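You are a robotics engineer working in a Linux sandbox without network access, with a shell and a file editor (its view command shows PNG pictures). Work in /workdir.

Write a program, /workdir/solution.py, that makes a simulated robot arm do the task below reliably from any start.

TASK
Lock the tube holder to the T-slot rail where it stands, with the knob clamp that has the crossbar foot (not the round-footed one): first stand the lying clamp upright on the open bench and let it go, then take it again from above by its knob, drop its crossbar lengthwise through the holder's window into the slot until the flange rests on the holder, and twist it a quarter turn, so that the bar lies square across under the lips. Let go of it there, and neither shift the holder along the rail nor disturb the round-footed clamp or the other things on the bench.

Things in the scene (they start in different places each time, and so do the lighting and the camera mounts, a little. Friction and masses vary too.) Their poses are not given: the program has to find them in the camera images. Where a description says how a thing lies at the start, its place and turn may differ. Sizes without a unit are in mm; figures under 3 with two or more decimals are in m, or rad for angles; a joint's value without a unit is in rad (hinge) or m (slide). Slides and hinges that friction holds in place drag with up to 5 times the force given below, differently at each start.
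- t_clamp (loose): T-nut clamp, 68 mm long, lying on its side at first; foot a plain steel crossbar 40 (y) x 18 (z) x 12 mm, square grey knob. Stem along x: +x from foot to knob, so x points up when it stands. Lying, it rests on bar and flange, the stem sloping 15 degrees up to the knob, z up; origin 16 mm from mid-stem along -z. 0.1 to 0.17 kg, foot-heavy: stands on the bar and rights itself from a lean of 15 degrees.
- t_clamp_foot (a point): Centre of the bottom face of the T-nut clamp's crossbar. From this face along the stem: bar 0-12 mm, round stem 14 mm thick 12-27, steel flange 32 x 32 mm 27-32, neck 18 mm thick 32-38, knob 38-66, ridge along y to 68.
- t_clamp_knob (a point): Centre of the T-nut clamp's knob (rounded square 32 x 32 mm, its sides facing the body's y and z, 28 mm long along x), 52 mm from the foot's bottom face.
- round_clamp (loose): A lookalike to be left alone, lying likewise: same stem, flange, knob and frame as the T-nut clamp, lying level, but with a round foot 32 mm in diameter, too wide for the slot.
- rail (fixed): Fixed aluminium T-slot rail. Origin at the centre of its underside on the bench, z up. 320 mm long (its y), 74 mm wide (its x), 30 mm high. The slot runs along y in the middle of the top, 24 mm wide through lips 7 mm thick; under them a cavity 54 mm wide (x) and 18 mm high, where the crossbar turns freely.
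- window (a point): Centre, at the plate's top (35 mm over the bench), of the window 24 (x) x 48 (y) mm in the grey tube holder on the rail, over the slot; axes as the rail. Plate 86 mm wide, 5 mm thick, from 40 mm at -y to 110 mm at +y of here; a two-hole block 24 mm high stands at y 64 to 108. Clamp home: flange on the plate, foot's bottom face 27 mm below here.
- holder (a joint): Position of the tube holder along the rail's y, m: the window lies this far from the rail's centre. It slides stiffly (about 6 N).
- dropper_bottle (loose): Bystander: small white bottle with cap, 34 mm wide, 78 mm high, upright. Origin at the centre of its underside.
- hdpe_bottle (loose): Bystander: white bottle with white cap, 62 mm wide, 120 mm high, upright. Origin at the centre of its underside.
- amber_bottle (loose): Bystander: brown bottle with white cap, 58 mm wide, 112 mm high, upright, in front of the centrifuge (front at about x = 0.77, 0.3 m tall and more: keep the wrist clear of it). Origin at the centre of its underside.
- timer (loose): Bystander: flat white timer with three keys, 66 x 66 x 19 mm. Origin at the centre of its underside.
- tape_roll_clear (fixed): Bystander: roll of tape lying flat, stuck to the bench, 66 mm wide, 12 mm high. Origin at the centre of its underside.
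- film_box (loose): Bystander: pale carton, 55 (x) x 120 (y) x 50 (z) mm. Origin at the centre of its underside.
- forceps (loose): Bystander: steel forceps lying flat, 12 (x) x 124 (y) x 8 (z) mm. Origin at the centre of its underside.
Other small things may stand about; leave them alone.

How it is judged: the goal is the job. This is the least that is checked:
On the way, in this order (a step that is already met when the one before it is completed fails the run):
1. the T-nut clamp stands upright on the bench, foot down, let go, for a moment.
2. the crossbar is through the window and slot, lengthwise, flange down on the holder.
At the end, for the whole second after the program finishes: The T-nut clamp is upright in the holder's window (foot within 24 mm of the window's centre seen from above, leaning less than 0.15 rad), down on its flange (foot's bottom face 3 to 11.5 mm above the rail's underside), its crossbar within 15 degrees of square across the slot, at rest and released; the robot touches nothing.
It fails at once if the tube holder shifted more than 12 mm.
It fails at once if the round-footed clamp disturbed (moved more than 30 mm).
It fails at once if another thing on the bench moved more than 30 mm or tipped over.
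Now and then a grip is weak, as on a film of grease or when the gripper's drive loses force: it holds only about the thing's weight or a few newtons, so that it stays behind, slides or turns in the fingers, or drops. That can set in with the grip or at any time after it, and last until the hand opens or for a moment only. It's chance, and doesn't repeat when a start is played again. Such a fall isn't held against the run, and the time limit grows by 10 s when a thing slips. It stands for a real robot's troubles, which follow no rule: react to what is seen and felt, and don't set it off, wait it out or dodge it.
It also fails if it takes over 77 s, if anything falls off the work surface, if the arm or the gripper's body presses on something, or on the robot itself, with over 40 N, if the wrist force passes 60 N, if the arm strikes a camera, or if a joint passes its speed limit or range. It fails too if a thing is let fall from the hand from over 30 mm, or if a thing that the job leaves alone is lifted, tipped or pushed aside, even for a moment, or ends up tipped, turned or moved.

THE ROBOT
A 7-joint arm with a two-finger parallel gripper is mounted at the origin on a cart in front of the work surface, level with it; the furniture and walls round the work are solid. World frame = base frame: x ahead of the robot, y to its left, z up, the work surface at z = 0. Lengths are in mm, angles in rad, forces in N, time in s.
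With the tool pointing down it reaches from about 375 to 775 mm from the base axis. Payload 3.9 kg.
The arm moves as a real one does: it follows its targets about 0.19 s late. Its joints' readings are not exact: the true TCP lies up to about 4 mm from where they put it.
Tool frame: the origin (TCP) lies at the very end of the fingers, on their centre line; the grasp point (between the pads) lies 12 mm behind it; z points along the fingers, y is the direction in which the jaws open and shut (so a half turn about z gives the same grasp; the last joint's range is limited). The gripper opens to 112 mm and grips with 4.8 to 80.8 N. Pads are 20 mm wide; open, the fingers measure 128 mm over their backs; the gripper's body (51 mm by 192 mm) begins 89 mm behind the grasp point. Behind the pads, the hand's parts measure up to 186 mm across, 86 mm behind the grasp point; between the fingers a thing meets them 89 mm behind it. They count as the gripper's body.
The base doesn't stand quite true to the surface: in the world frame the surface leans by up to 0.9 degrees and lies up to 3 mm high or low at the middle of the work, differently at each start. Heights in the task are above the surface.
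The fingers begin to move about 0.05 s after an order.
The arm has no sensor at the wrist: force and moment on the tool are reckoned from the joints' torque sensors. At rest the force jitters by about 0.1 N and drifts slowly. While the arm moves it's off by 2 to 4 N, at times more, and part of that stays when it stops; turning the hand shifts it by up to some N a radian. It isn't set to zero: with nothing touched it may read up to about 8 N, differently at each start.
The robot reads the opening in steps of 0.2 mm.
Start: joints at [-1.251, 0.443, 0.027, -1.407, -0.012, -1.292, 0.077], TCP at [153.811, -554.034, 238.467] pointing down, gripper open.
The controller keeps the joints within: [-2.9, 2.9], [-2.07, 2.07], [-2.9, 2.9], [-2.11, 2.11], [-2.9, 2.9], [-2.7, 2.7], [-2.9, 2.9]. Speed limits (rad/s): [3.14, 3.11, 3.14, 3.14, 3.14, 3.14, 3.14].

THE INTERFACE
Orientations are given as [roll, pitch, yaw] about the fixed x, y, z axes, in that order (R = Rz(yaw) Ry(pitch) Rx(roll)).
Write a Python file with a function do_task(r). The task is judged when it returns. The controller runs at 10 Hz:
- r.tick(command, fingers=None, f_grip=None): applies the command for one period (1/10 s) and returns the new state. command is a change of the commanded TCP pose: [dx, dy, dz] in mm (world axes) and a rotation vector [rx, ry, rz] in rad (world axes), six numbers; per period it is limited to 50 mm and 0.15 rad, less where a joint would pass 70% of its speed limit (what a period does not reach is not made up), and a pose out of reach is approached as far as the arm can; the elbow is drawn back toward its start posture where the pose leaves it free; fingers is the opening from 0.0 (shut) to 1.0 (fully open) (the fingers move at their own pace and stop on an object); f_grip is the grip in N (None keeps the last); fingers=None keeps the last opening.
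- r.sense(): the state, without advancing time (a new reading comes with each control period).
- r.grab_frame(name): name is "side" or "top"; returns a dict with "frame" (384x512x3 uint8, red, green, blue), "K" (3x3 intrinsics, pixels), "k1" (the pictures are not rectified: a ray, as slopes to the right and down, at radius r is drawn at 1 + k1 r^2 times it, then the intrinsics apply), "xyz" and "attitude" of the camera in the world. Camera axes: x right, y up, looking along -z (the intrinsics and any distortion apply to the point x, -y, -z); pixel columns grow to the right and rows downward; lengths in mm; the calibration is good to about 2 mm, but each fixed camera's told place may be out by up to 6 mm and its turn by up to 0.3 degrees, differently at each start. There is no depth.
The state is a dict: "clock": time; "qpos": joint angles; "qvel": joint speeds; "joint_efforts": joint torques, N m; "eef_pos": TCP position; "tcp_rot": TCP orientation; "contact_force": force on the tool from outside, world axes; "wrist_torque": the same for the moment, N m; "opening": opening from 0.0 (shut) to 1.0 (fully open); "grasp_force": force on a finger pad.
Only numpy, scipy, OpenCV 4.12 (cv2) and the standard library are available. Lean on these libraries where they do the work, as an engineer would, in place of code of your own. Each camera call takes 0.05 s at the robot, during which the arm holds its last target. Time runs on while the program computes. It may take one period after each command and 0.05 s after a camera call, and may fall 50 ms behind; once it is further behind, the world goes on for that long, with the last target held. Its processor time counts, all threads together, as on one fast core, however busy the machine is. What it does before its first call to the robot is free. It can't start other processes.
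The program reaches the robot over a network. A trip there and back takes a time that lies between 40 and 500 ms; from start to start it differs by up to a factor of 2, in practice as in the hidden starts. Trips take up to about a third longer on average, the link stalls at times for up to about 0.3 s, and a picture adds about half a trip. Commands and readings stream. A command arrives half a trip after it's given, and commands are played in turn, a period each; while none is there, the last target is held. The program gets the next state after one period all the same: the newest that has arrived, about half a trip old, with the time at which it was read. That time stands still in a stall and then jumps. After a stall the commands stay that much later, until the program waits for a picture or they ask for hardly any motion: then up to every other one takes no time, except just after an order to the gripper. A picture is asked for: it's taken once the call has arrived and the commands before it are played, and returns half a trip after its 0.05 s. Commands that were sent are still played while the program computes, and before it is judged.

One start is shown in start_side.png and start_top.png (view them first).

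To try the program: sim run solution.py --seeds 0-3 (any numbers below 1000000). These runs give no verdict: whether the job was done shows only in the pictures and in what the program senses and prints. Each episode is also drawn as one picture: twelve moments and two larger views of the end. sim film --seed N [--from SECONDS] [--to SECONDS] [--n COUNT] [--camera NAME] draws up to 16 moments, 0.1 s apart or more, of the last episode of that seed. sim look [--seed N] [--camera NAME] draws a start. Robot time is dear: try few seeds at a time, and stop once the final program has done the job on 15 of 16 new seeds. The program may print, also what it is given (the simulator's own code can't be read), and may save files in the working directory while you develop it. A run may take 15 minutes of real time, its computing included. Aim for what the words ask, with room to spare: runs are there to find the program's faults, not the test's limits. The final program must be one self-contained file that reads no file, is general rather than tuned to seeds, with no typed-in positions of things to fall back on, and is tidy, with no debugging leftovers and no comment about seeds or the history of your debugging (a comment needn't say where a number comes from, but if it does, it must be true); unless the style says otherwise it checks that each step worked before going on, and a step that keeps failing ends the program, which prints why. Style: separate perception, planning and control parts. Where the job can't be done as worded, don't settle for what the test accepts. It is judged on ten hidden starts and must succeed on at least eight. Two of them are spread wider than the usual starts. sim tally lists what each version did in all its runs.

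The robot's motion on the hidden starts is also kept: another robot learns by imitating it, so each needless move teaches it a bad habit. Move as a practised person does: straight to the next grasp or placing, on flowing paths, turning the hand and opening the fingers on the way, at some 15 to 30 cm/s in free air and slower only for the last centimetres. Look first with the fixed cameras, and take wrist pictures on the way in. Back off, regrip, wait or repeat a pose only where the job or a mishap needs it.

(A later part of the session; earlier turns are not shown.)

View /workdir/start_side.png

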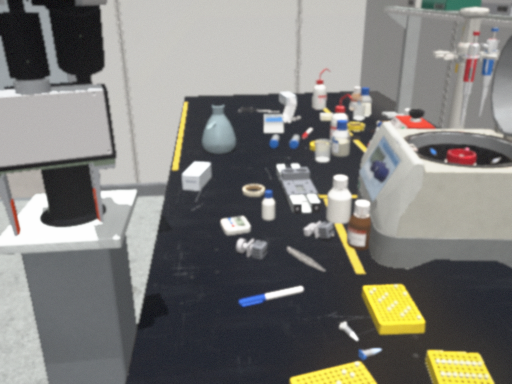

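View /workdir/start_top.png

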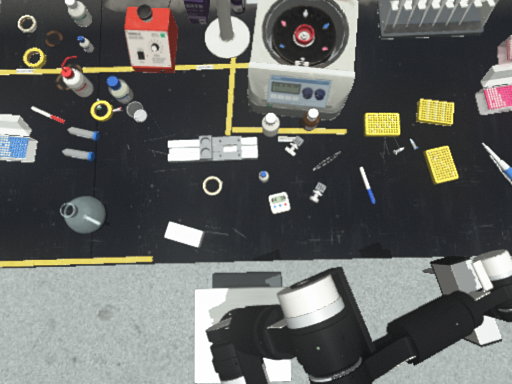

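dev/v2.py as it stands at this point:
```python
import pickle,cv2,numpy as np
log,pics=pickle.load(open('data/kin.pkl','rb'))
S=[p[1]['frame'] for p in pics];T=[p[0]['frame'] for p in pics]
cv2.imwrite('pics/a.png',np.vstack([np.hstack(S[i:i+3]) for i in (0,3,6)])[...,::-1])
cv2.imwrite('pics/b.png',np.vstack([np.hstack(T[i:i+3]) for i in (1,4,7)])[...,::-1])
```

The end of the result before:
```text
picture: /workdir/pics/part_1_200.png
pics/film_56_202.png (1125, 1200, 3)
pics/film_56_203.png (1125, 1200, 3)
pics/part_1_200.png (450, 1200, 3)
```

```bash
cd /workdir && cat > dev/ends.py <<'E'
import sys,subprocess,cv2,numpy as np
rows=[]
for s in sys.argv[1:]:
    row=[]
    for cam,(x,y,w,h) in (('top',(140,135,150,110)),('side',(285,155,120,88))):
        o=subprocess.run(f'sim film --seed {s} --n 2 --camera {cam}',shell=True,capture_output=True,text=True).stdout
        im=cv2.imread(o.split()[-1])
        for k in (0,600):row.append(cv2.resize(im[y:y+h,k+x:k+x+w],(480,352),interpolation=cv2.INTER_CUBIC))
    r=np.hstack(row);cv2.putText(r,s,(5,25),0,.9,(0,255,255),2);rows.append(r)
cv2.imwrite('pics/a.png',np.vstack(rows))
E
python3 dev/ends.py 200 201 202 203
```

View /workdir/pics/a.png

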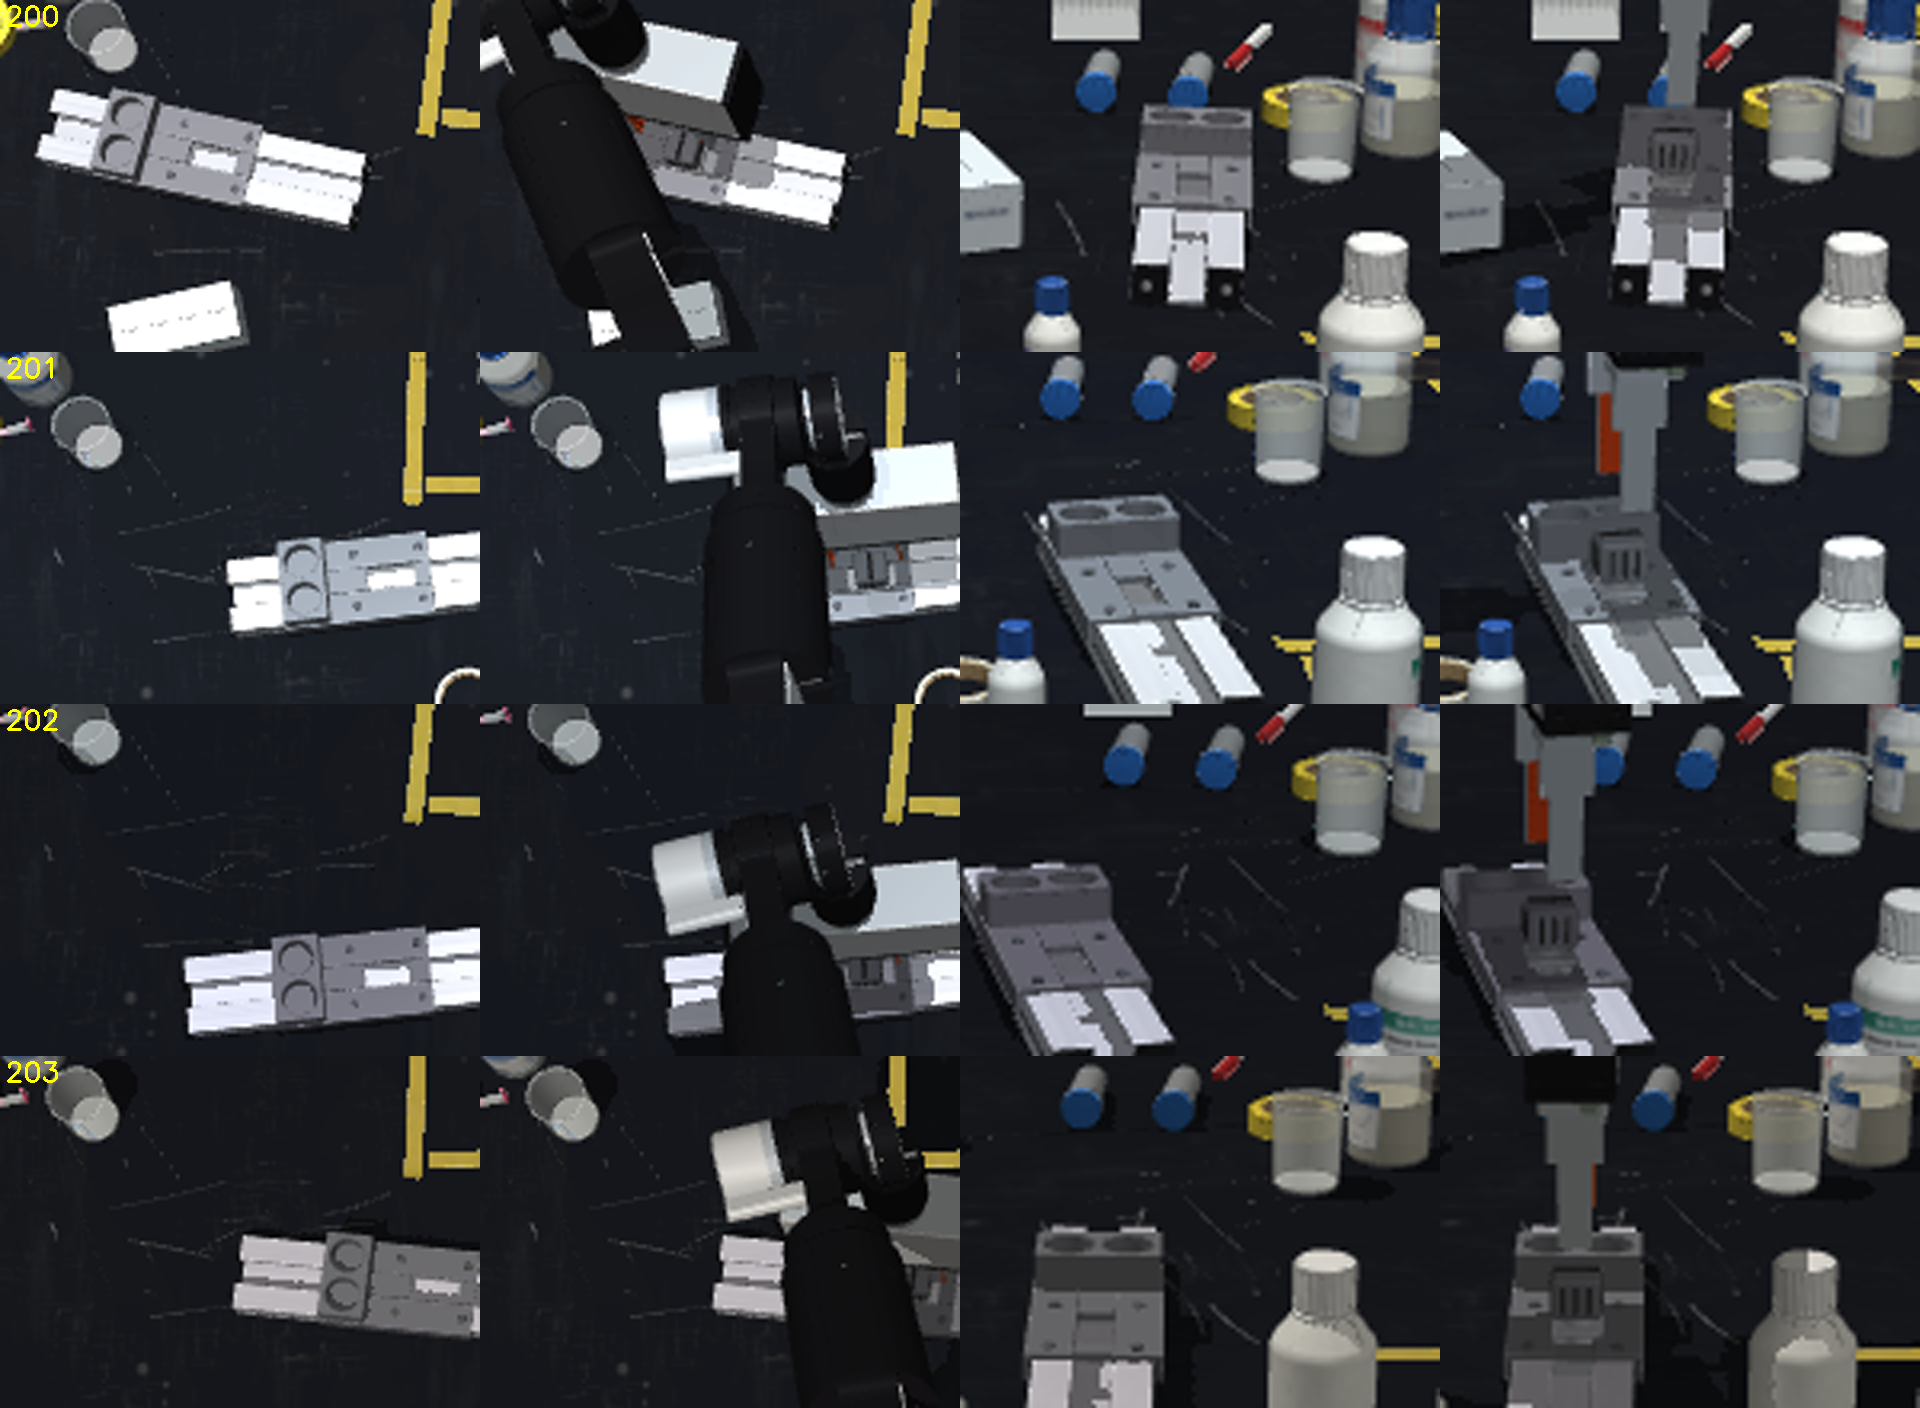

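```bash
cd /workdir && export OPENBLAS_NUM_THREADS=1; sed -i 's/(140,135,150,110)/(160,140,150,110)/' dev/ends.py; sim run solution.py --seeds 204-207 | grep -v drawn; python3 dev/ends.py 204 205 206 207; sim tally | tail -2
```

View /workdir/pics/a.png

```text
seed 204: ran (25.66 s, 1.19 s of it while the program computed)
  peaks (forces smoothed over 0.04 s; joint_speed as a share of its limit): {'wrist_N': 18.68, 'joint_speed': 0.42}
  printed:
    The clamp is locked in the holder's window.
seed 205: stopped at 11.84 s: the arm or the gripper's body pressed on something with over 40 N (arm upper2 on bench_c0) (11.84 s, 1.18 s of it while the program computed)
  peaks (forces smoothed over 0.04 s; joint_speed as a share of its limit): {'wrist_N': 11.27, 'joint_speed': 0.7}
seed 206: ran (41.66 s, 1.88 s of it while the program computed)
  peaks (forces smoothed over 0.04 s; joint_speed as a share of its limit): {'wrist_N': 18.03, 'joint_speed': 0.44}
  printed:
    Checking again: the clamp slipped out of the fingers.
    The clamp is locked in the holder's window.
seed 207: ran (22.28 s, 1.2 s of it while the program computed)
  peaks (forces smoothed over 0.04 s; joint_speed as a share of its limit): {'wrist_N': 19.87, 'joint_speed': 0.4}
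  printed:
    The clamp is locked in the holder's window.
4 run
version 21, dev/try.py: 3 runs, on seeds 106-108; peak wrist force 19 N, highest fall 0 mm, largest shift of a thing to be left alone 0 mm
version 22, solution.py as it stands: 8 runs, on seeds 200-207; peak wrist force 21 N, highest fall 0 mm, largest shift of a thing to be left alone 20 mm
```

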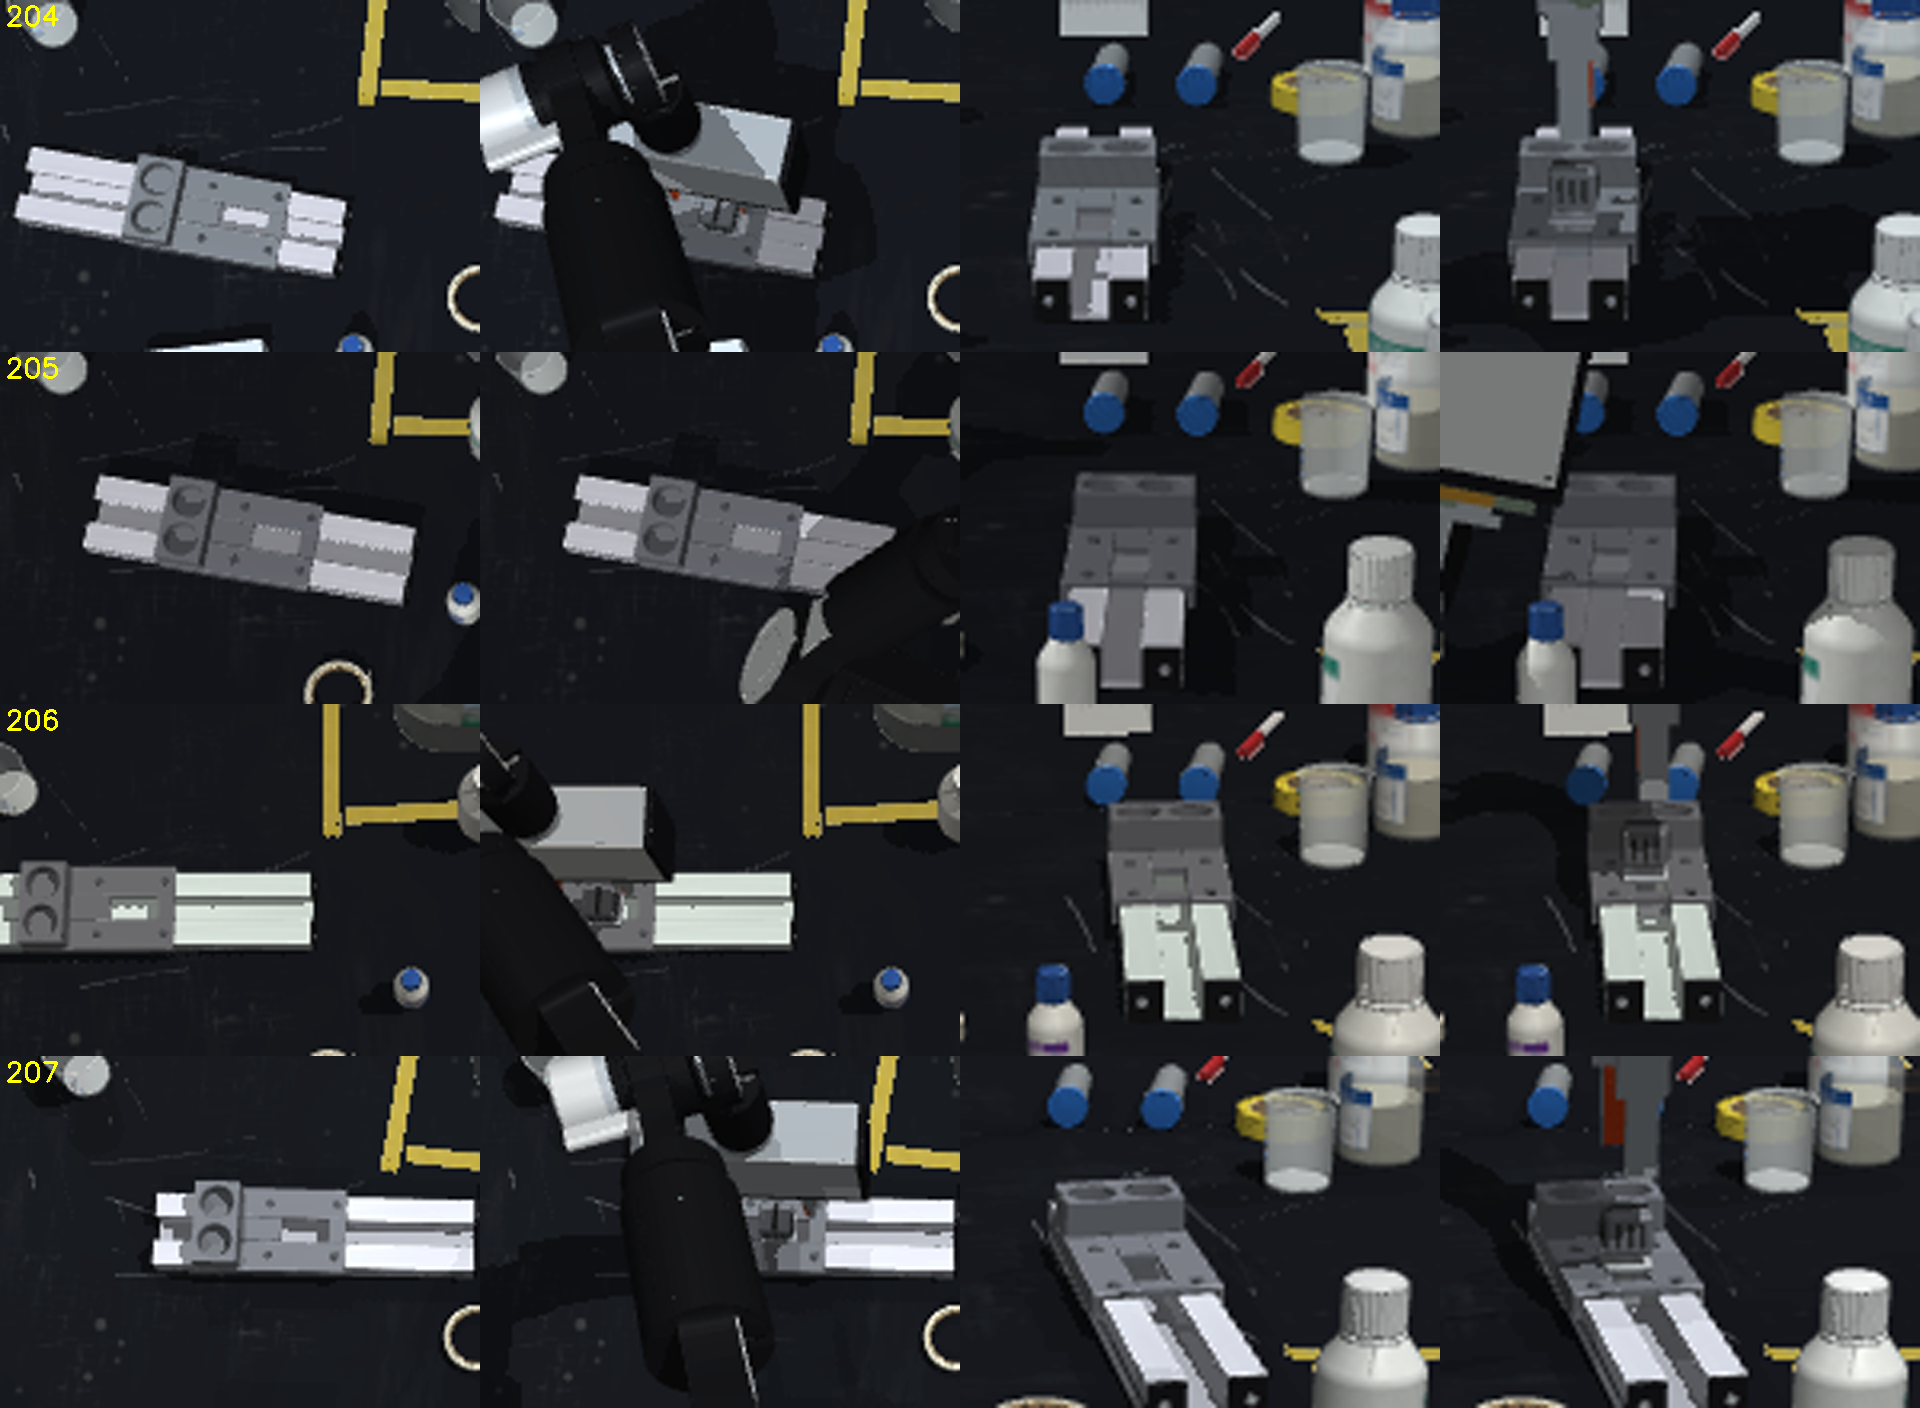

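```bash
cd /workdir && ls pics/film_*_20[56].png; cp pics/film_*_205.png pics/b.png; cp pics/film_*_206.png pics/c.png
```

View /workdir/pics/b.png

View /workdir/pics/c.png

```text
pics/film_60_205.png
pics/film_60_206.png
```

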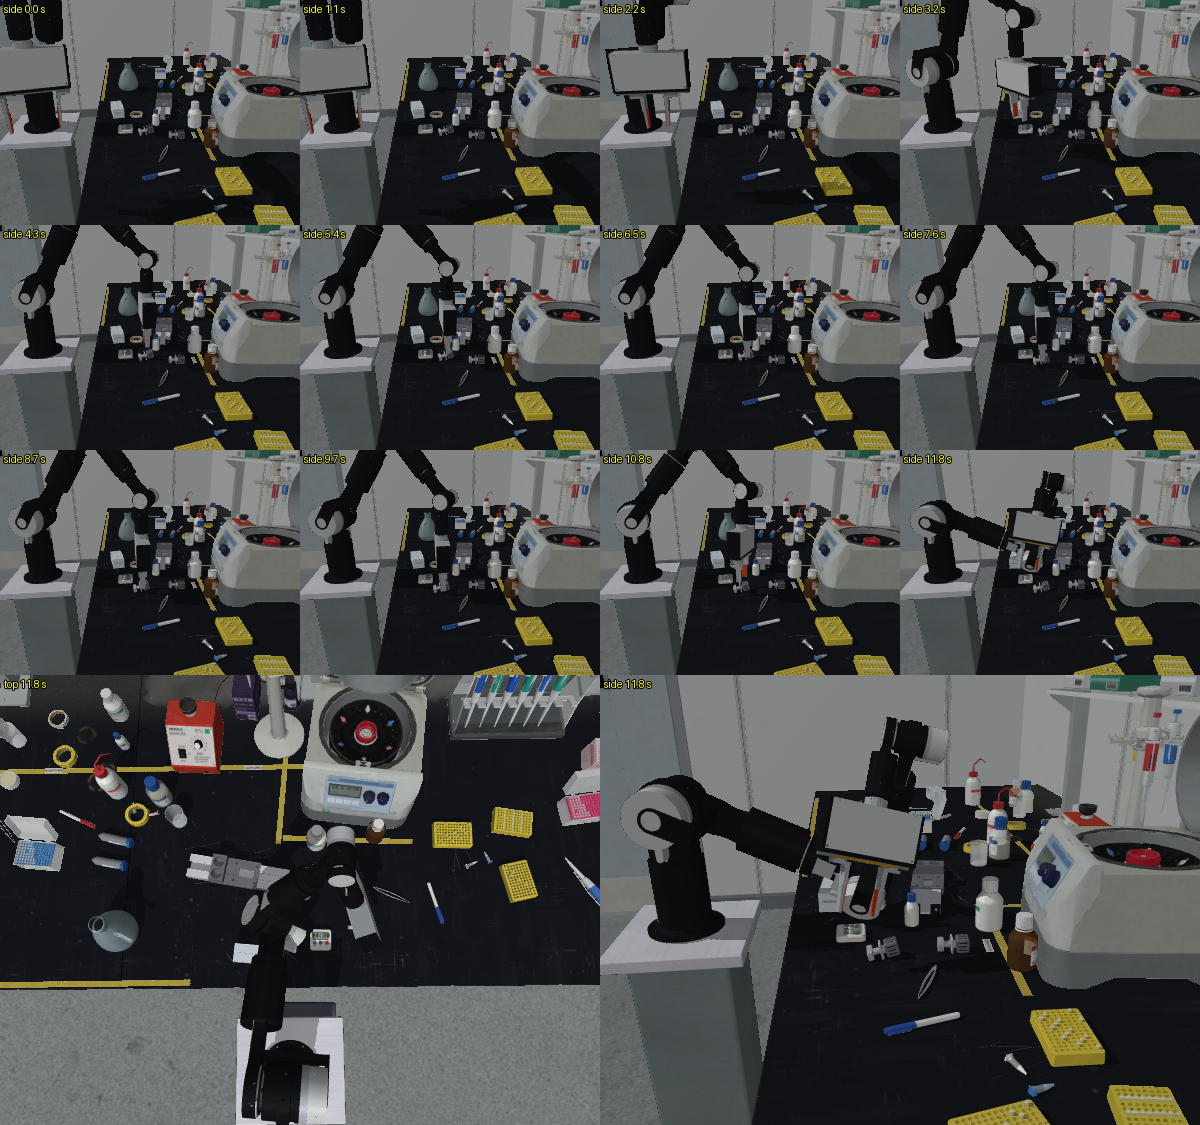

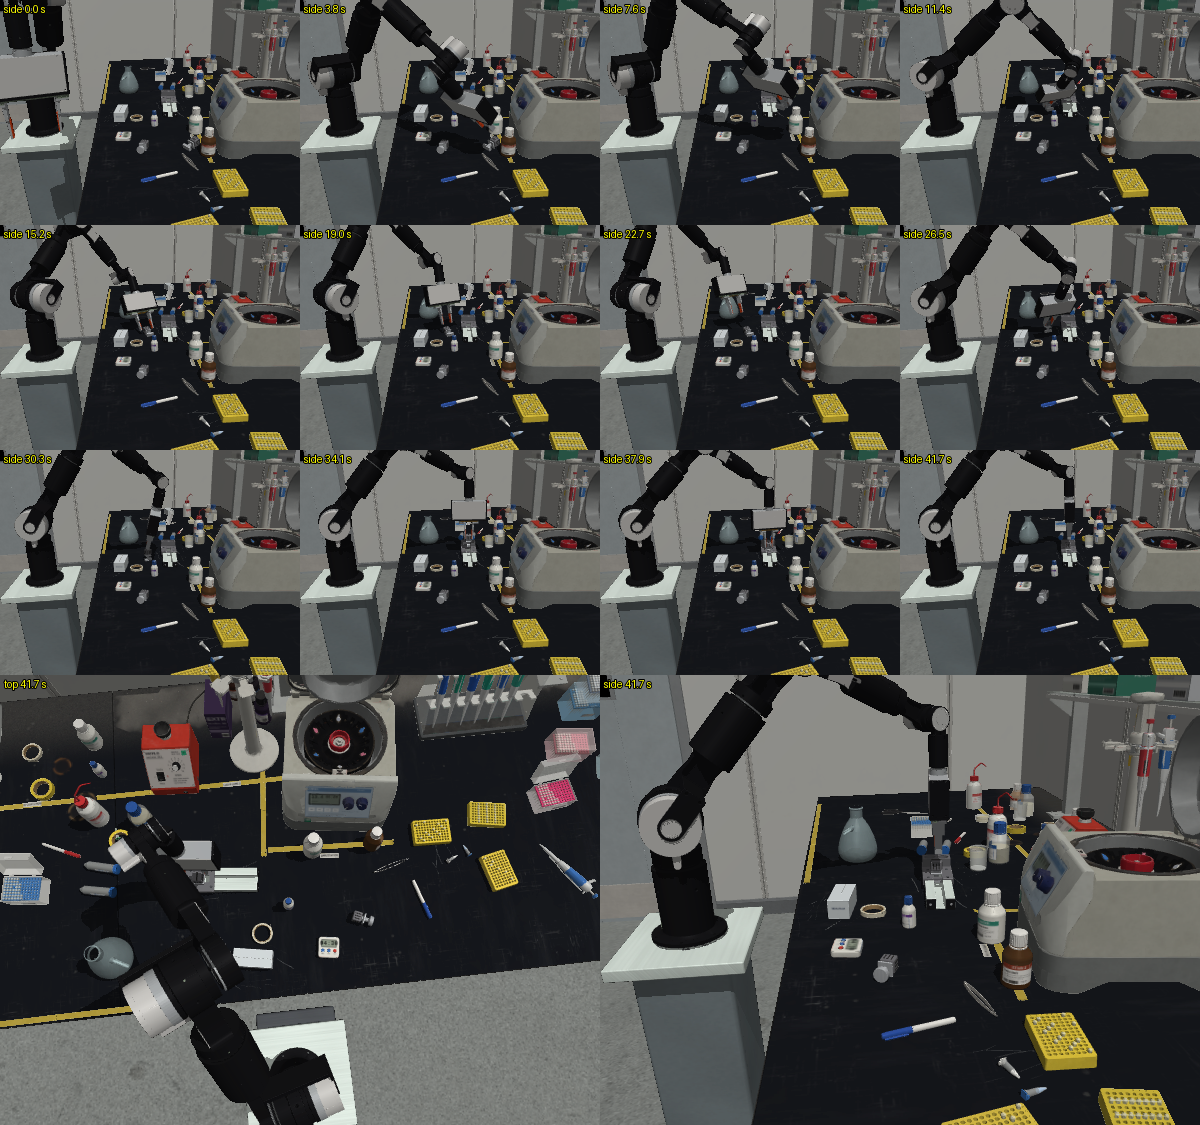

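```bash
cd /workdir && export OPENBLAS_NUM_THREADS=1; sim run dev/try.py --seeds 205 | grep -vE "drawn"; cat dev/tk.py; cat dev/pl.py; cat dev/st.py
```

```text
seed 205: ran (33.29 s, 1.33 s of it while the program computed)
  peaks (forces smoothed over 0.04 s; joint_speed as a share of its limit): {'wrist_N': 20.47, 'joint_speed': 0.52}
  printed:
    /workdir/runs/232.061.pkl
      1.0-  1.1 transfer clamp [ 439.6 -136.5    8.2] tilts [0.5 0.5] op 46 room 16 cost 9.5 goal [ 415.1 -200.1    7.7] lean 1.3
      4.5-  4.8 look clamp [ 441.2 -136.8   10.2] win [591.  136.   39.5] [('t', [-0.03, 0.06]), ('s', [0.04, 0.07])]
      5.9-  6.2 look clamp [ 441.1 -136.7   10.2] win [591.  136.1  39.4] [('t', [0.03, 0.0]), ('s', [0.03, -0.0])]
      5.8-  6.2 grasp knob before [-9.4  0.5 -3.7] F 17.0
      7.8-  8.1 look clamp [ 441.  -136.7   10.3] win [591.  136.   39.4] [('t', [0.04, 0.04]), ('s', [0.08, 0.06])]
      8.1-  8.1 held_clamp [ 0.7  0.   0.4  0.   0.8 -0. ]
      8.1-  9.3 lower ('after 1.9 F [-0.6  0.2 12.2]', 'xy err [ 0.9 -0.7]')
      9.5-  9.6 transfer clamp [ 415.1 -200.1    7.7] tilts [15.3 60.4] op 62 room 40 cost 11.8 goal [ 465.  -215.     0.5] lean 0.0
     11.5- 11.9 grasp knob before [ 0.1  0.4 -3.3] F 17.0
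     16.0- 16.4 look clamp [ 440.8 -137.4   10.6] win [590.9 135.4  39.4] [('t', [-0.04, 0.01]), ('s', [0.08, 0.09])]
     16.4- 16.4 held_clamp [-0.2  0.  -0.6 -0.   0.1 -0. ]
     16.4- 17.8 lower ('after 2.1 F [-2.6  0.5 12.2]', 'xy err [ 1.  -0.2]')
     20.9- 21.3 grasp knob before [ 1.  -0.9 -4.9] F 16.9
     25.0- 25.4 look clamp [ 440.7 -136.1   10. ] win [590.9 137.1  38.8] [('t', [0.1, -0.05]), ('s', [0.01, -0.53])]
     25.4- 27.2 lower (None, 'xy err [-0.1 -0.4]')
     27.2- 28.7 lower ('after 3.0 F [-0.8  2.9  8.5]', 'xy err [-0.5 -0.3]')
     28.7- 31.7 twist bar 89.5
    The clamp is locked in the holder's window.
1 run
import sys
from c import *
np.set_printoptions(precision=1)
L=[e for e in load(sys.argv[1]) if e[0]=='tick'];P=L[0][4]['eef_pos'].copy();print(P)
for _,c,f,g,s in L:
    P+=c[:3]
    if float(sys.argv[2])<=s['clock']<=float(sys.argv[3]):print('%.2f'%s['clock'],P,s['eef_pos']-P,'z %.1f'%s['eef_pos'][2],s['contact_force'],(s['wrist_torque']*100).round(),'%.1f %.0f'%(s['opening']*112,s['grasp_force']),g or '')
import sys;sys.path.insert(0,'/workdir')
from c import *
import time,solution as S
from solution import *
class R:
    def __init__(s,d):s.d=d
    def grab_frame(s,n):return s.d[n][0]
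    def sense(s):return s.d['s']
if __name__=='__main__':
  for k,d in enumerate(scenes()):
    t=[time.time()];P=Perception(R(d));t.append(time.time());q=d['s']['qpos'];pl=Planner(P,q);c=P.lying_clamp()
    T=pl.transfer(q,c);t.append(time.time())
    a,b=c@T.grasp,T.goal@T.grasp
    _,q1=pl.reach(q,a[None]);_,q2=pl.reach(q1,b[None])
    w=pl.route(tool_pose(q),a,T.opening,0,60);w2=pl.route(a,shift(12*Z)@b,32,45,10,np.linalg.inv(T.grasp));t.append(time.time())
    g=lean(T.goal)<.2 and pl.knob_grasp(q2[0],T.goal);t.append(time.time())
    print(k,c[:2,3].round(),'tilt',np.degrees(np.arccos([-a[2,2],-b[2,2]])).round(),'op',T.opening,'room %.0f cost %.1f'%(T.room,T.cost),'up' if lean(T.goal)<.2 else 'LAY',T.goal[:2,3].round(),'rot %.0f'%np.degrees(np.linalg.norm(rotation_between(a,b))),'z',round(w[-2][2,3]),round(w2[-2][2,3]),q1[0].round(1),q2[0].round(1),np.diff(t),len(P.calibration.hand_sightings))
from pl import *
from multiprocessing import Pool
import traceback
def run(k):
    rng=np.random.default_rng(k);d=scenes()[k];P=Perception(R(d));q0=d['s']['qpos'];pl=Planner(P,q0);out=[]
    for it in range(14):
        while 1:
            c=P.calibration.on_bench(rng.uniform([350,-400],[700,0]),rng.uniform(0,6.3))@LYING
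            if P.obstacles.distance(moved(c,T_CLAMP.corners)*[1,1,0]).min()>20 and np.linalg.norm(c[:2,3])<760:break
        c0=c;st=dict(q=q0,T=tool_pose(q0),m=9,t=0,v=0,z=0,room=99,jm=None)
        def go(end,op,rise,drop,held=None):
            w=pl.route(st['T'],end,op,rise,drop,held);tr=trajectory([st['T'],*w]);st['t']+=len(tr)/10;st['z']=max(st['z'],w[-2][2,3])
            for p in tr:
                q=follow(st['q'],p[None],q0*.6+st['q']*.4,1)[-1,0];st['v']=max(st['v'],np.abs(q-st['q']).max()*10);st['q']=q;m=USABLE_RANGE-abs(q)
                if m.min()<st['m']:st['m']=m.min();st['jm']=int(m.argmin())+1
            st['room']=min(st['room'],pl.room(tr,op).min());st['T']=end
        try:
            n=0;tl=[]
            while lean(c)>.2 and n<3:
                T=pl.transfer(st['q'],c);go(c@T.grasp,T.opening,30*(n>0),60);go(shift(12*Z)@T.goal@T.grasp,32,45,10,np.linalg.inv(T.grasp));c=T.goal;n+=1;tl.append(round(np.degrees(np.arccos(-st['T'][2,2]))))
                if not pl.is_free(st['q'],T.goal@T.grasp):tl.append('notfree')
            g=pl.knob_grasp(st['q'],c);go(c@g,62,25,40);e=pl.entry(st['q'],g)[1];go(P.window()@shift(22*Z)@turn(Z,e)@g,32,45,0,np.linalg.inv(g))
            out.append((n,st['m'],st['v'],st['t'],st['z'],st['room']))
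            if n>1 or st['m']<.03 or st['room']<8 or st['z']>205 or 'notfree' in tl:print(k,moved(c0,36*Z)[:2].round(),c0[:2,2],tl,np.array(out[-1]),st['jm'])
        except GiveUp as e:print(k,moved(c0,36*Z)[:2].round(),c0[:2,2],'GIVEUP',n,e)
    return out
with Pool(4) as p:o=np.array(sum(p.map(run,range(len(scenes()))),[]))
print(len(o),np.percentile(o,[0,10,50,90,100],axis=0))
```

```bash
cd /workdir && cat dev/c.py; cat > dev/tq.py <<'E'
import sys
from c import *
np.set_printoptions(precision=2)
L=[e for e in load(sys.argv[1]) if e[0]=='tick']
for _,c,f,g,s in L[::2]:
    if float(sys.argv[2])<=s['clock']<=float(sys.argv[3]):print('%.2f'%s['clock'],s['eef_pos'].round(),s['qpos'])
E
python3 dev/tq.py 232.061 1 26; cp $(ls -t pics/film_*_205.png | head -1) pics/b.png
```

View /workdir/pics/b.png

```text
import pickle,glob,os,cv2,numpy as np
from scipy.spatial.transform import Rotation as Ro
np.set_printoptions(suppress=True,linewidth=200,precision=2)
def scenes():
    return [pickle.load(open(f,'rb')) for f in sorted(glob.glob('/workdir/data/c*.pkl'),key=os.path.getmtime)]
def proj(f,P):
    R=Ro.from_euler('xyz',f['attitude']).as_matrix()
    c=(P-f['xyz'])@R*[1,-1,-1]; u=c[...,:2]/c[...,2:]
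    u=u*(1+f['k1']*(u**2).sum(-1,keepdims=True))
    return u*f['K'][0,0]+f['K'][:2,2]
def ortho(f,z=0,x=(280,820),y=(-380,440),s=1.6):
    X,Y=np.meshgrid(np.arange(x[1],x[0],-s),np.arange(y[1],y[0],-s),indexing='ij')
    u=proj(f,np.stack([X,Y,X*0+z],-1)).astype('f4')
    return cv2.remap(f['frame'],u[...,0],u[...,1],cv2.INTER_CUBIC)
def load(n):
    f=open(glob.glob('/workdir/runs/%s*'%n)[0],'rb');o=[]
    try:
        while 1:o.append(pickle.load(f))
    except EOFError:return o
1.24 [ 154. -554.  238.] [-1.25  0.44  0.03 -1.41 -0.01 -1.29  0.08]
1.45 [ 155. -552.  237.] [-1.25  0.44  0.03 -1.41 -0.01 -1.29  0.09]
1.50 [ 156. -551.  235.] [-1.24  0.44  0.03 -1.42 -0.01 -1.29  0.1 ]
1.79 [ 172. -531.  228.] [-1.19  0.42  0.01 -1.47 -0.   -1.25  0.21]
2.05 [ 193. -503.  217.] [-1.12  0.39 -0.02 -1.54  0.   -1.21  0.39]
2.25 [ 214. -476.  208.] [-1.04  0.37 -0.04 -1.6   0.01 -1.17  0.56]
2.45 [ 244. -439.  194.] [-0.94  0.35 -0.06 -1.68  0.02 -1.12  0.8 ]
2.65 [ 279. -394.  177.] [-0.81  0.34 -0.08 -1.75  0.03 -1.06  1.1 ]
2.84 [ 315. -348.  161.] [-0.68  0.33 -0.1  -1.81  0.03 -1.01  1.41]
3.05 [ 354. -299.  146.] [-0.53  0.34 -0.11 -1.84  0.04 -0.96  1.75]
3.24 [ 388. -255.  130.] [-0.4   0.36 -0.12 -1.86  0.06 -0.92  2.04]
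3.44 [ 417. -212.  113.] [-0.29  0.4  -0.13 -1.86  0.07 -0.89  2.31]
3.64 [ 442. -177.  100.] [-0.19  0.44 -0.14 -1.84  0.09 -0.87  2.54]
3.84 [ 461. -152.   89.] [-0.13  0.47 -0.15 -1.82  0.1  -0.86  2.69]
4.05 [ 472. -138.   77.] [-0.09  0.5  -0.16 -1.82  0.11 -0.84  2.77]
4.24 [ 476. -135.   66.] [-0.09  0.53 -0.16 -1.81  0.12 -0.82  2.79]
4.45 [ 477. -135.   63.] [-0.08  0.53 -0.16 -1.81  0.12 -0.81  2.79]
5.02 [ 478. -135.   62.] [-0.08  0.53 -0.16 -1.81  0.12 -0.81  2.8 ]
5.22 [ 480. -136.   55.] [-0.08  0.55 -0.16 -1.82  0.12 -0.79  2.79]
5.39 [ 478. -135.   40.] [-0.09  0.57 -0.16 -1.83  0.13 -0.76  2.79]
5.62 [ 478. -135.   23.] [-0.09  0.6  -0.15 -1.84  0.13 -0.72  2.78]
5.82 [ 478. -136.   19.] [-0.1   0.6  -0.15 -1.84  0.14 -0.71  2.78]
6.31 [ 478. -136.   19.] [-0.1   0.6  -0.15 -1.84  0.14 -0.71  2.78]
6.51 [ 478. -136.   19.] [-0.1   0.6  -0.15 -1.84  0.14 -0.71  2.78]
6.70 [ 474. -134.   29.] [-0.1   0.59 -0.15 -1.84  0.14 -0.74  2.78]
6.91 [ 474. -144.   47.] [-0.11  0.56 -0.16 -1.83  0.13 -0.77  2.77]
7.11 [ 467. -165.   51.] [-0.15  0.55 -0.16 -1.82  0.13 -0.78  2.74]
7.30 [ 461. -187.   49.] [-0.19  0.56 -0.16 -1.82  0.13 -0.77  2.71]
7.51 [ 454. -201.   37.] [-0.22  0.58 -0.16 -1.83  0.13 -0.75  2.69]
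7.71 [ 453. -201.   31.] [-0.23  0.59 -0.16 -1.84  0.13 -0.74  2.68]
8.19 [ 453. -199.   29.] [-0.23  0.59 -0.15 -1.84  0.13 -0.73  2.68]
8.40 [ 454. -200.   28.] [-0.23  0.59 -0.15 -1.84  0.13 -0.73  2.68]
8.60 [ 453. -200.   23.] [-0.24  0.59 -0.14 -1.85  0.13 -0.71  2.68]
8.80 [ 453. -201.   20.] [-0.24  0.59 -0.14 -1.86  0.13 -0.7   2.68]
9.00 [ 454. -200.   19.] [-0.24  0.6  -0.14 -1.86  0.13 -0.69  2.68]
9.19 [ 454. -200.   18.] [-0.25  0.6  -0.13 -1.86  0.13 -0.69  2.68]
9.40 [ 455. -200.   18.] [-0.25  0.6  -0.13 -1.86  0.13 -0.69  2.68]
9.68 [ 454. -200.   17.] [-0.25  0.6  -0.13 -1.86  0.13 -0.69  2.69]
9.88 [ 452. -199.   19.] [-0.25  0.59 -0.13 -1.86  0.12 -0.7   2.69]
10.08 [ 450. -199.   32.] [-0.25  0.57 -0.13 -1.84  0.11 -0.74  2.7 ]
10.28 [ 455. -200.   55.] [-0.23  0.58 -0.13 -1.76  0.08 -0.88  2.75]
10.47 [ 459. -200.   63.] [-0.22  0.63 -0.13 -1.66  0.04 -1.02  2.79]
10.68 [ 461. -201.   51.] [-0.21  0.69 -0.13 -1.59  0.02 -1.09  2.81]
10.88 [ 460. -200.   30.] [-0.2   0.74 -0.13 -1.58  0.02 -1.08  2.82]
11.08 [ 462. -200.   20.] [-0.2   0.76 -0.13 -1.58  0.02 -1.06  2.82]
11.28 [ 463. -200.   18.] [-0.2   0.76 -0.13 -1.58  0.02 -1.06  2.82]
11.48 [ 463. -200.   18.] [-0.2   0.76 -0.13 -1.58  0.02 -1.06  2.82]
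11.68 [ 462. -200.   18.] [-0.2   0.76 -0.13 -1.58  0.02 -1.06  2.82]
11.88 [ 462. -200.   17.] [-0.2   0.76 -0.13 -1.59  0.02 -1.06  2.82]
12.08 [ 462. -200.   17.] [-0.2   0.76 -0.13 -1.59  0.02 -1.06  2.82]
12.28 [ 459. -200.   20.] [-0.2   0.76 -0.13 -1.59  0.02 -1.07  2.82]
12.48 [ 460. -199.   39.] [-0.2   0.72 -0.13 -1.58  0.02 -1.1   2.81]
12.68 [ 463. -200.   59.] [-0.2   0.68 -0.13 -1.59  0.03 -1.1   2.78]
12.88 [ 462. -202.   63.] [-0.23  0.64 -0.12 -1.63  0.05 -1.06  2.72]
13.08 [ 462. -202.   64.] [-0.28  0.6  -0.1  -1.69  0.08 -0.98  2.63]
13.28 [ 462. -203.   65.] [-0.35  0.55 -0.06 -1.75  0.14 -0.9   2.5 ]
13.48 [ 463. -204.   65.] [-0.45  0.51 -0.   -1.82  0.22 -0.82  2.32]
13.68 [ 463. -204.   66.] [-0.58  0.48  0.07 -1.87  0.33 -0.76  2.11]
13.88 [ 463. -206.   66.] [-0.73  0.46  0.16 -1.92  0.47 -0.73  1.85]
14.08 [ 466. -210.   71.] [-0.89  0.47  0.24 -1.95  0.61 -0.72  1.57]
14.28 [ 466. -213.   71.] [-1.02  0.5   0.31 -1.97  0.73 -0.75  1.33]
14.48 [ 465. -213.   70.] [-1.14  0.56  0.36 -1.97  0.81 -0.8   1.12]
14.68 [ 464. -212.   70.] [-1.22  0.61  0.4  -1.96  0.86 -0.86  0.96]
14.88 [ 465. -214.   70.] [-1.27  0.68  0.42 -1.94  0.88 -0.92  0.85]
15.00 [ 465. -214.   70.] [-1.29  0.7   0.43 -1.92  0.89 -0.94  0.8 ]
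15.28 [ 466. -214.   69.] [-1.32  0.76  0.44 -1.9   0.89 -0.99  0.73]
15.47 [ 468. -213.   65.] [-1.32  0.78  0.44 -1.89  0.9  -1.    0.71]
15.68 [ 468. -214.   62.] [-1.32  0.79  0.44 -1.88  0.9  -1.    0.69]
15.88 [ 467. -215.   61.] [-1.32  0.8   0.43 -1.88  0.9  -1.01  0.69]
16.48 [ 468. -214.   60.] [-1.3   0.8   0.41 -1.88  0.91 -1.01  0.68]
16.68 [ 468. -214.   59.] [-1.3   0.8   0.41 -1.88  0.91 -1.01  0.68]
16.88 [ 468. -212.   54.] [-1.3   0.81  0.4  -1.87  0.92 -1.01  0.67]
17.08 [ 468. -213.   51.] [-1.29  0.82  0.4  -1.87  0.92 -1.01  0.66]
17.28 [ 468. -213.   49.] [-1.29  0.82  0.39 -1.87  0.92 -1.01  0.65]
17.48 [ 468. -213.   48.] [-1.29  0.82  0.39 -1.87  0.93 -1.01  0.65]
17.68 [ 469. -213.   48.] [-1.28  0.83  0.38 -1.87  0.93 -1.01  0.65]
17.88 [ 469. -213.   48.] [-1.28  0.83  0.38 -1.87  0.93 -1.02  0.65]
18.07 [ 468. -213.   46.] [-1.28  0.83  0.37 -1.87  0.93 -1.02  0.65]
18.28 [ 468. -213.   49.] [-1.28  0.82  0.37 -1.87  0.93 -1.02  0.65]
18.48 [ 469. -213.   62.] [-1.27  0.79  0.37 -1.87  0.93 -1.04  0.66]
18.68 [ 468. -214.   73.] [-1.25  0.76  0.36 -1.85  0.89 -1.06  0.68]
18.88 [ 468. -213.   77.] [-1.2   0.72  0.36 -1.81  0.8  -1.07  0.68]
19.08 [ 468. -213.   78.] [-1.13  0.69  0.35 -1.76  0.68 -1.08  0.67]
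19.28 [ 467. -212.   79.] [-1.04  0.65  0.34 -1.72  0.54 -1.08  0.65]
19.48 [ 465. -211.   81.] [-0.94  0.6   0.33 -1.71  0.4  -1.07  0.62]
19.68 [ 468. -214.   84.] [-0.83  0.55  0.31 -1.71  0.25 -1.03  0.58]
19.88 [ 468. -215.   85.] [-0.72  0.51  0.29 -1.74  0.12 -0.98  0.55]
20.08 [ 468. -215.   86.] [-0.62  0.48  0.25 -1.78  0.01 -0.92  0.54]
20.28 [ 469. -215.   78.] [-0.55  0.47  0.22 -1.82 -0.07 -0.86  0.53]
20.48 [ 470. -216.   65.] [-0.51  0.49  0.19 -1.85 -0.11 -0.8   0.53]
20.68 [ 467. -216.   49.] [-0.49  0.51  0.17 -1.86 -0.11 -0.77  0.52]
20.88 [ 466. -216.   46.] [-0.48  0.52  0.15 -1.86 -0.1  -0.77  0.51]
20.96 [ 466. -216.   45.] [-0.47  0.52  0.15 -1.86 -0.1  -0.76  0.51]
21.27 [ 465. -215.   45.] [-0.46  0.52  0.13 -1.86 -0.09 -0.76  0.5 ]
21.48 [ 466. -215.   45.] [-0.45  0.53  0.12 -1.85 -0.08 -0.76  0.49]
21.68 [ 468. -215.   46.] [-0.45  0.53  0.11 -1.85 -0.07 -0.76  0.49]
21.88 [ 466. -215.   60.] [-0.44  0.51  0.1  -1.83 -0.06 -0.81  0.48]
22.07 [ 467. -215.   91.] [-0.44  0.46  0.1  -1.81 -0.05 -0.88  0.47]
22.27 [ 468. -211.  128.] [-0.43  0.41  0.1  -1.77 -0.04 -0.96  0.43]
22.48 [ 475. -194.  164.] [-0.41  0.36  0.12 -1.73 -0.04 -1.05  0.36]
22.68 [ 485. -165.  185.] [-0.38  0.34  0.15 -1.71 -0.04 -1.09  0.26]
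22.88 [ 496. -132.  190.] [-0.34  0.33  0.19 -1.71 -0.06 -1.11  0.13]
23.08 [511. -91. 192.] [-0.29  0.33  0.24 -1.7  -0.07 -1.11 -0.02]
23.22 [522. -63. 195.] [-0.26  0.33  0.27 -1.69 -0.09 -1.12 -0.13]
23.48 [542.  -5. 195.] [-0.2   0.36  0.34 -1.66 -0.12 -1.14 -0.35]
23.68 [557.  35. 195.] [-0.15  0.38  0.38 -1.62 -0.14 -1.15 -0.51]
23.88 [569.  70. 195.] [-0.11  0.41  0.41 -1.58 -0.17 -1.17 -0.66]
24.08 [580. 101. 190.] [-0.07  0.45  0.43 -1.55 -0.19 -1.18 -0.78]
24.28 [586. 123. 171.] [-0.03  0.48  0.43 -1.54 -0.21 -1.16 -0.87]
24.48 [592. 134. 144.] [ 0.    0.52  0.41 -1.55 -0.22 -1.1  -0.91]
24.68 [591. 134. 118.] [ 0.03  0.56  0.38 -1.57 -0.22 -1.05 -0.92]
24.88 [591. 133. 107.] [ 0.05  0.57  0.35 -1.57 -0.21 -1.03 -0.93]
25.52 [590. 135. 105.] [ 0.09  0.58  0.3  -1.56 -0.18 -1.02 -0.96]
25.73 [591. 135. 103.] [ 0.09  0.58  0.29 -1.56 -0.18 -1.02 -0.96]
25.92 [592. 135.  95.] [ 0.11  0.59  0.27 -1.56 -0.17 -1.   -0.96]
```

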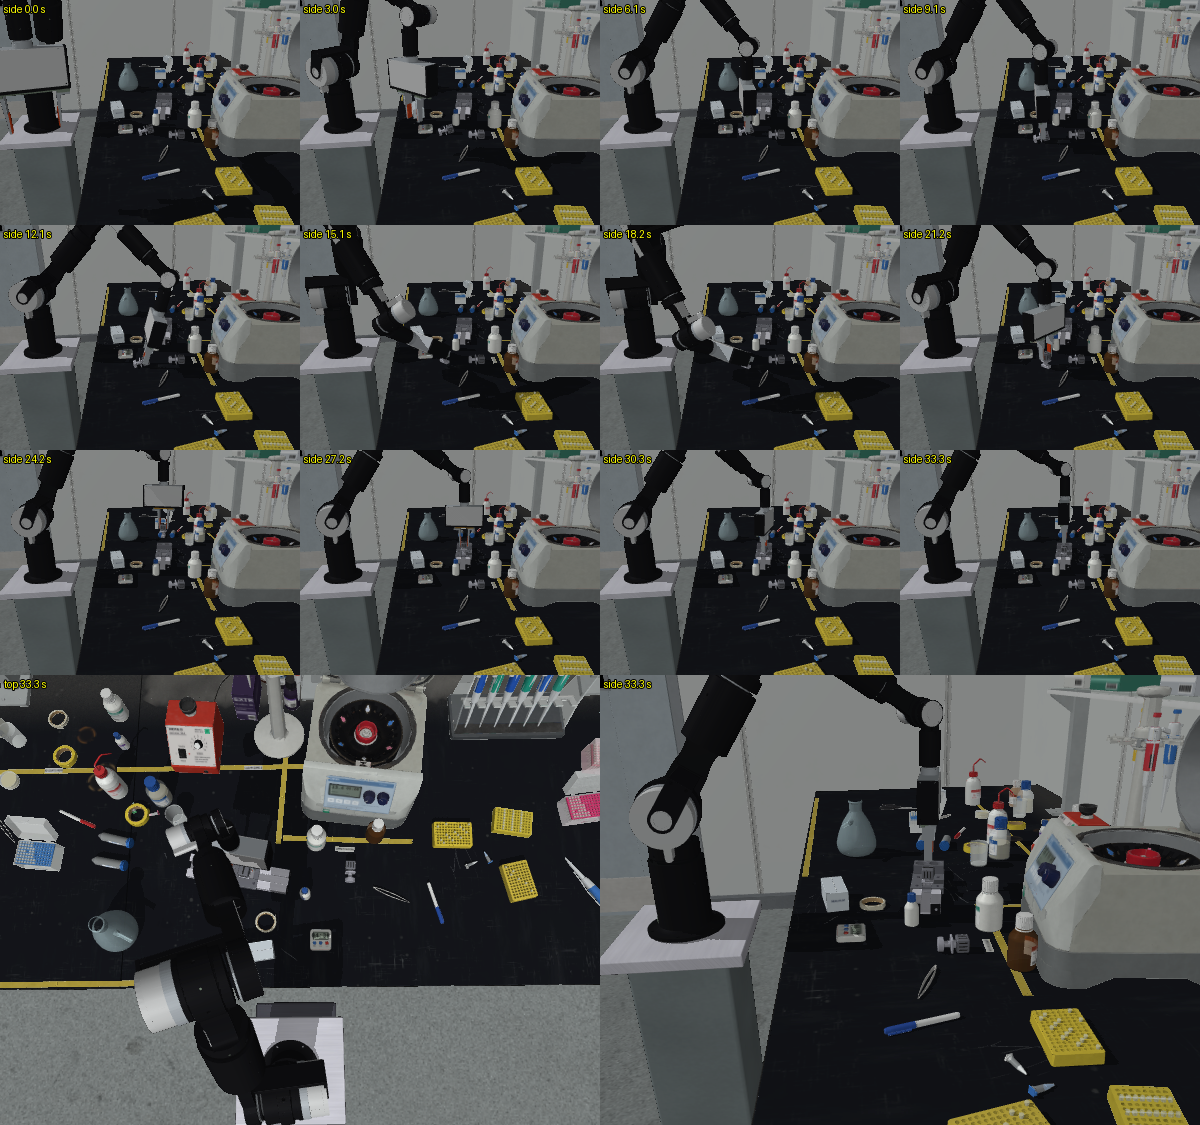

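```bash
cd /workdir && export OPENBLAS_NUM_THREADS=1; cat > dev/p205.py <<'E'
from pl import *
L=load('232.061');pics=[e for e in L if e[0]=='pic']
d={e[1]:[e[2]] for e in pics[:2]};d['s']=pics[1][3]
P=Perception(R(d));q0=d['s']['qpos'];pl=Planner(P,q0);c=P.lying_clamp()
def show(T,q,c):
    if not T:return print(None)
    a,b=c@T.grasp,T.goal@T.grasp;c1,q1=pl.reach(q,a[None]);c2,q2=pl.reach(q1,b[None])
    print('tilt',np.degrees(np.arccos([-a[2,2],-b[2,2]])).round(),T.opening,'room %.0f cost %.1f'%(T.room,T.cost),T.goal[:2,3].round(),'turn %.3f'%np.linalg.norm(rotation_between(tool_pose(q),a)),c1,c2,q1[0].round(1),q2[0].round(1))
G=pl.grasps(c,np.radians([0,20,30,40,50,60,70,77,83]))
for g in G:print(round(g[0],1),np.degrees(np.arccos(-(c@g[1])[2,2])).round(),g[2:])
show(pl.best_transfer(q0,c,UPRIGHT,G),q0,c)
T=pl.transfer(q0,c);show(T,q0,c)
q=[e[4]['qpos'] for e in L if e[0]=='tick' and e[4]['clock']<9.5][-1]
c=P.calibration.on_bench(T.goal[:2,3],0);c=T.goal;rng=np.random.default_rng(0)
for i in range(8):
    qq=q+rng.normal(0,.004,7);show(pl.transfer(qq,c),qq,c)
E
python3 dev/p205.py
```

```text
7.7 15.0 (62.0, np.float32(5.0))
7.7 15.0 (62.0, np.float32(5.0))
7.7 5.0 (62.0, np.float32(5.0))
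7.7 5.0 (62.0, np.float32(5.0))
2.7 2.0 (46.0, np.float32(20.984499))
2.7 2.0 (46.0, np.float32(20.984499))
0.8 8.0 (62.0, np.float32(20.984499))
0.8 8.0 (62.0, np.float32(20.984499))
tilt [15. 60.] 62.0 room 5 cost 16.6 [675.  40.] turn 1.362 [0.67] [3.28] [-0.4  0.7  0.3 -1.7 -0.3 -1.1  0. ] [ 1.2  1.5 -1.  -1.7  0.  -0.2  1.7]
tilt [0. 1.] 46.0 room 16 cost 9.5 [ 415. -200.] turn 1.803 [1.97] [0.6] [-0.1  0.6 -0.2 -1.8  0.2 -0.7  2.7] [-0.2  0.6 -0.2 -1.8  0.1 -0.7  2.7]
tilt [15. 60.] 62.0 room 40 cost 11.8 [ 465. -215.] turn 0.279 [2.55] [4.35] [-0.2  0.7 -0.1 -1.6 -0.  -1.1  2.8] [-1.5  0.9  0.7 -1.9  0.8 -0.9  0.8]
tilt [35. 40.] 62.0 room 40 cost 7.7 [675.  40.] turn 3.141 [1.73] [1.77] [-0.6  0.9  0.6 -1.4 -0.5 -1.6  0.1] [ 0.8  0.9 -0.5 -1.8 -0.8 -0.4  2. ]
tilt [15. 60.] 62.0 room 40 cost 11.8 [ 465. -215.] turn 0.283 [2.54] [4.34] [-0.2  0.7 -0.1 -1.6 -0.  -1.1  2.8] [-1.5  0.9  0.7 -1.9  0.8 -0.9  0.8]
tilt [35. 40.] 62.0 room 40 cost 7.7 [675.  40.] turn 3.131 [1.72] [1.77] [-0.6  0.9  0.6 -1.4 -0.5 -1.6  0.1] [ 0.8  0.9 -0.5 -1.8 -0.8 -0.4  2. ]
tilt [15. 60.] 62.0 room 40 cost 11.8 [ 465. -215.] turn 0.277 [2.53] [4.34] [-0.2  0.7 -0.1 -1.6 -0.  -1.1  2.8] [-1.5  0.9  0.7 -1.9  0.8 -0.9  0.8]
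tilt [15. 60.] 62.0 room 40 cost 11.8 [ 465. -215.] turn 0.280 [2.53] [4.34] [-0.2  0.7 -0.1 -1.6 -0.  -1.1  2.8] [-1.5  0.9  0.7 -1.9  0.8 -0.9  0.8]
tilt [15. 60.] 62.0 room 40 cost 11.8 [ 465. -215.] turn 0.282 [2.52] [4.34] [-0.2  0.7 -0.1 -1.6 -0.  -1.1  2.8] [-1.5  0.9  0.7 -1.9  0.8 -0.9  0.8]
tilt [15. 60.] 62.0 room 40 cost 11.8 [ 465. -215.] turn 0.271 [2.5] [4.33] [-0.2  0.8 -0.1 -1.6 -0.  -1.1  2.8] [-1.5  0.9  0.7 -1.9  0.8 -0.9  0.8]
```

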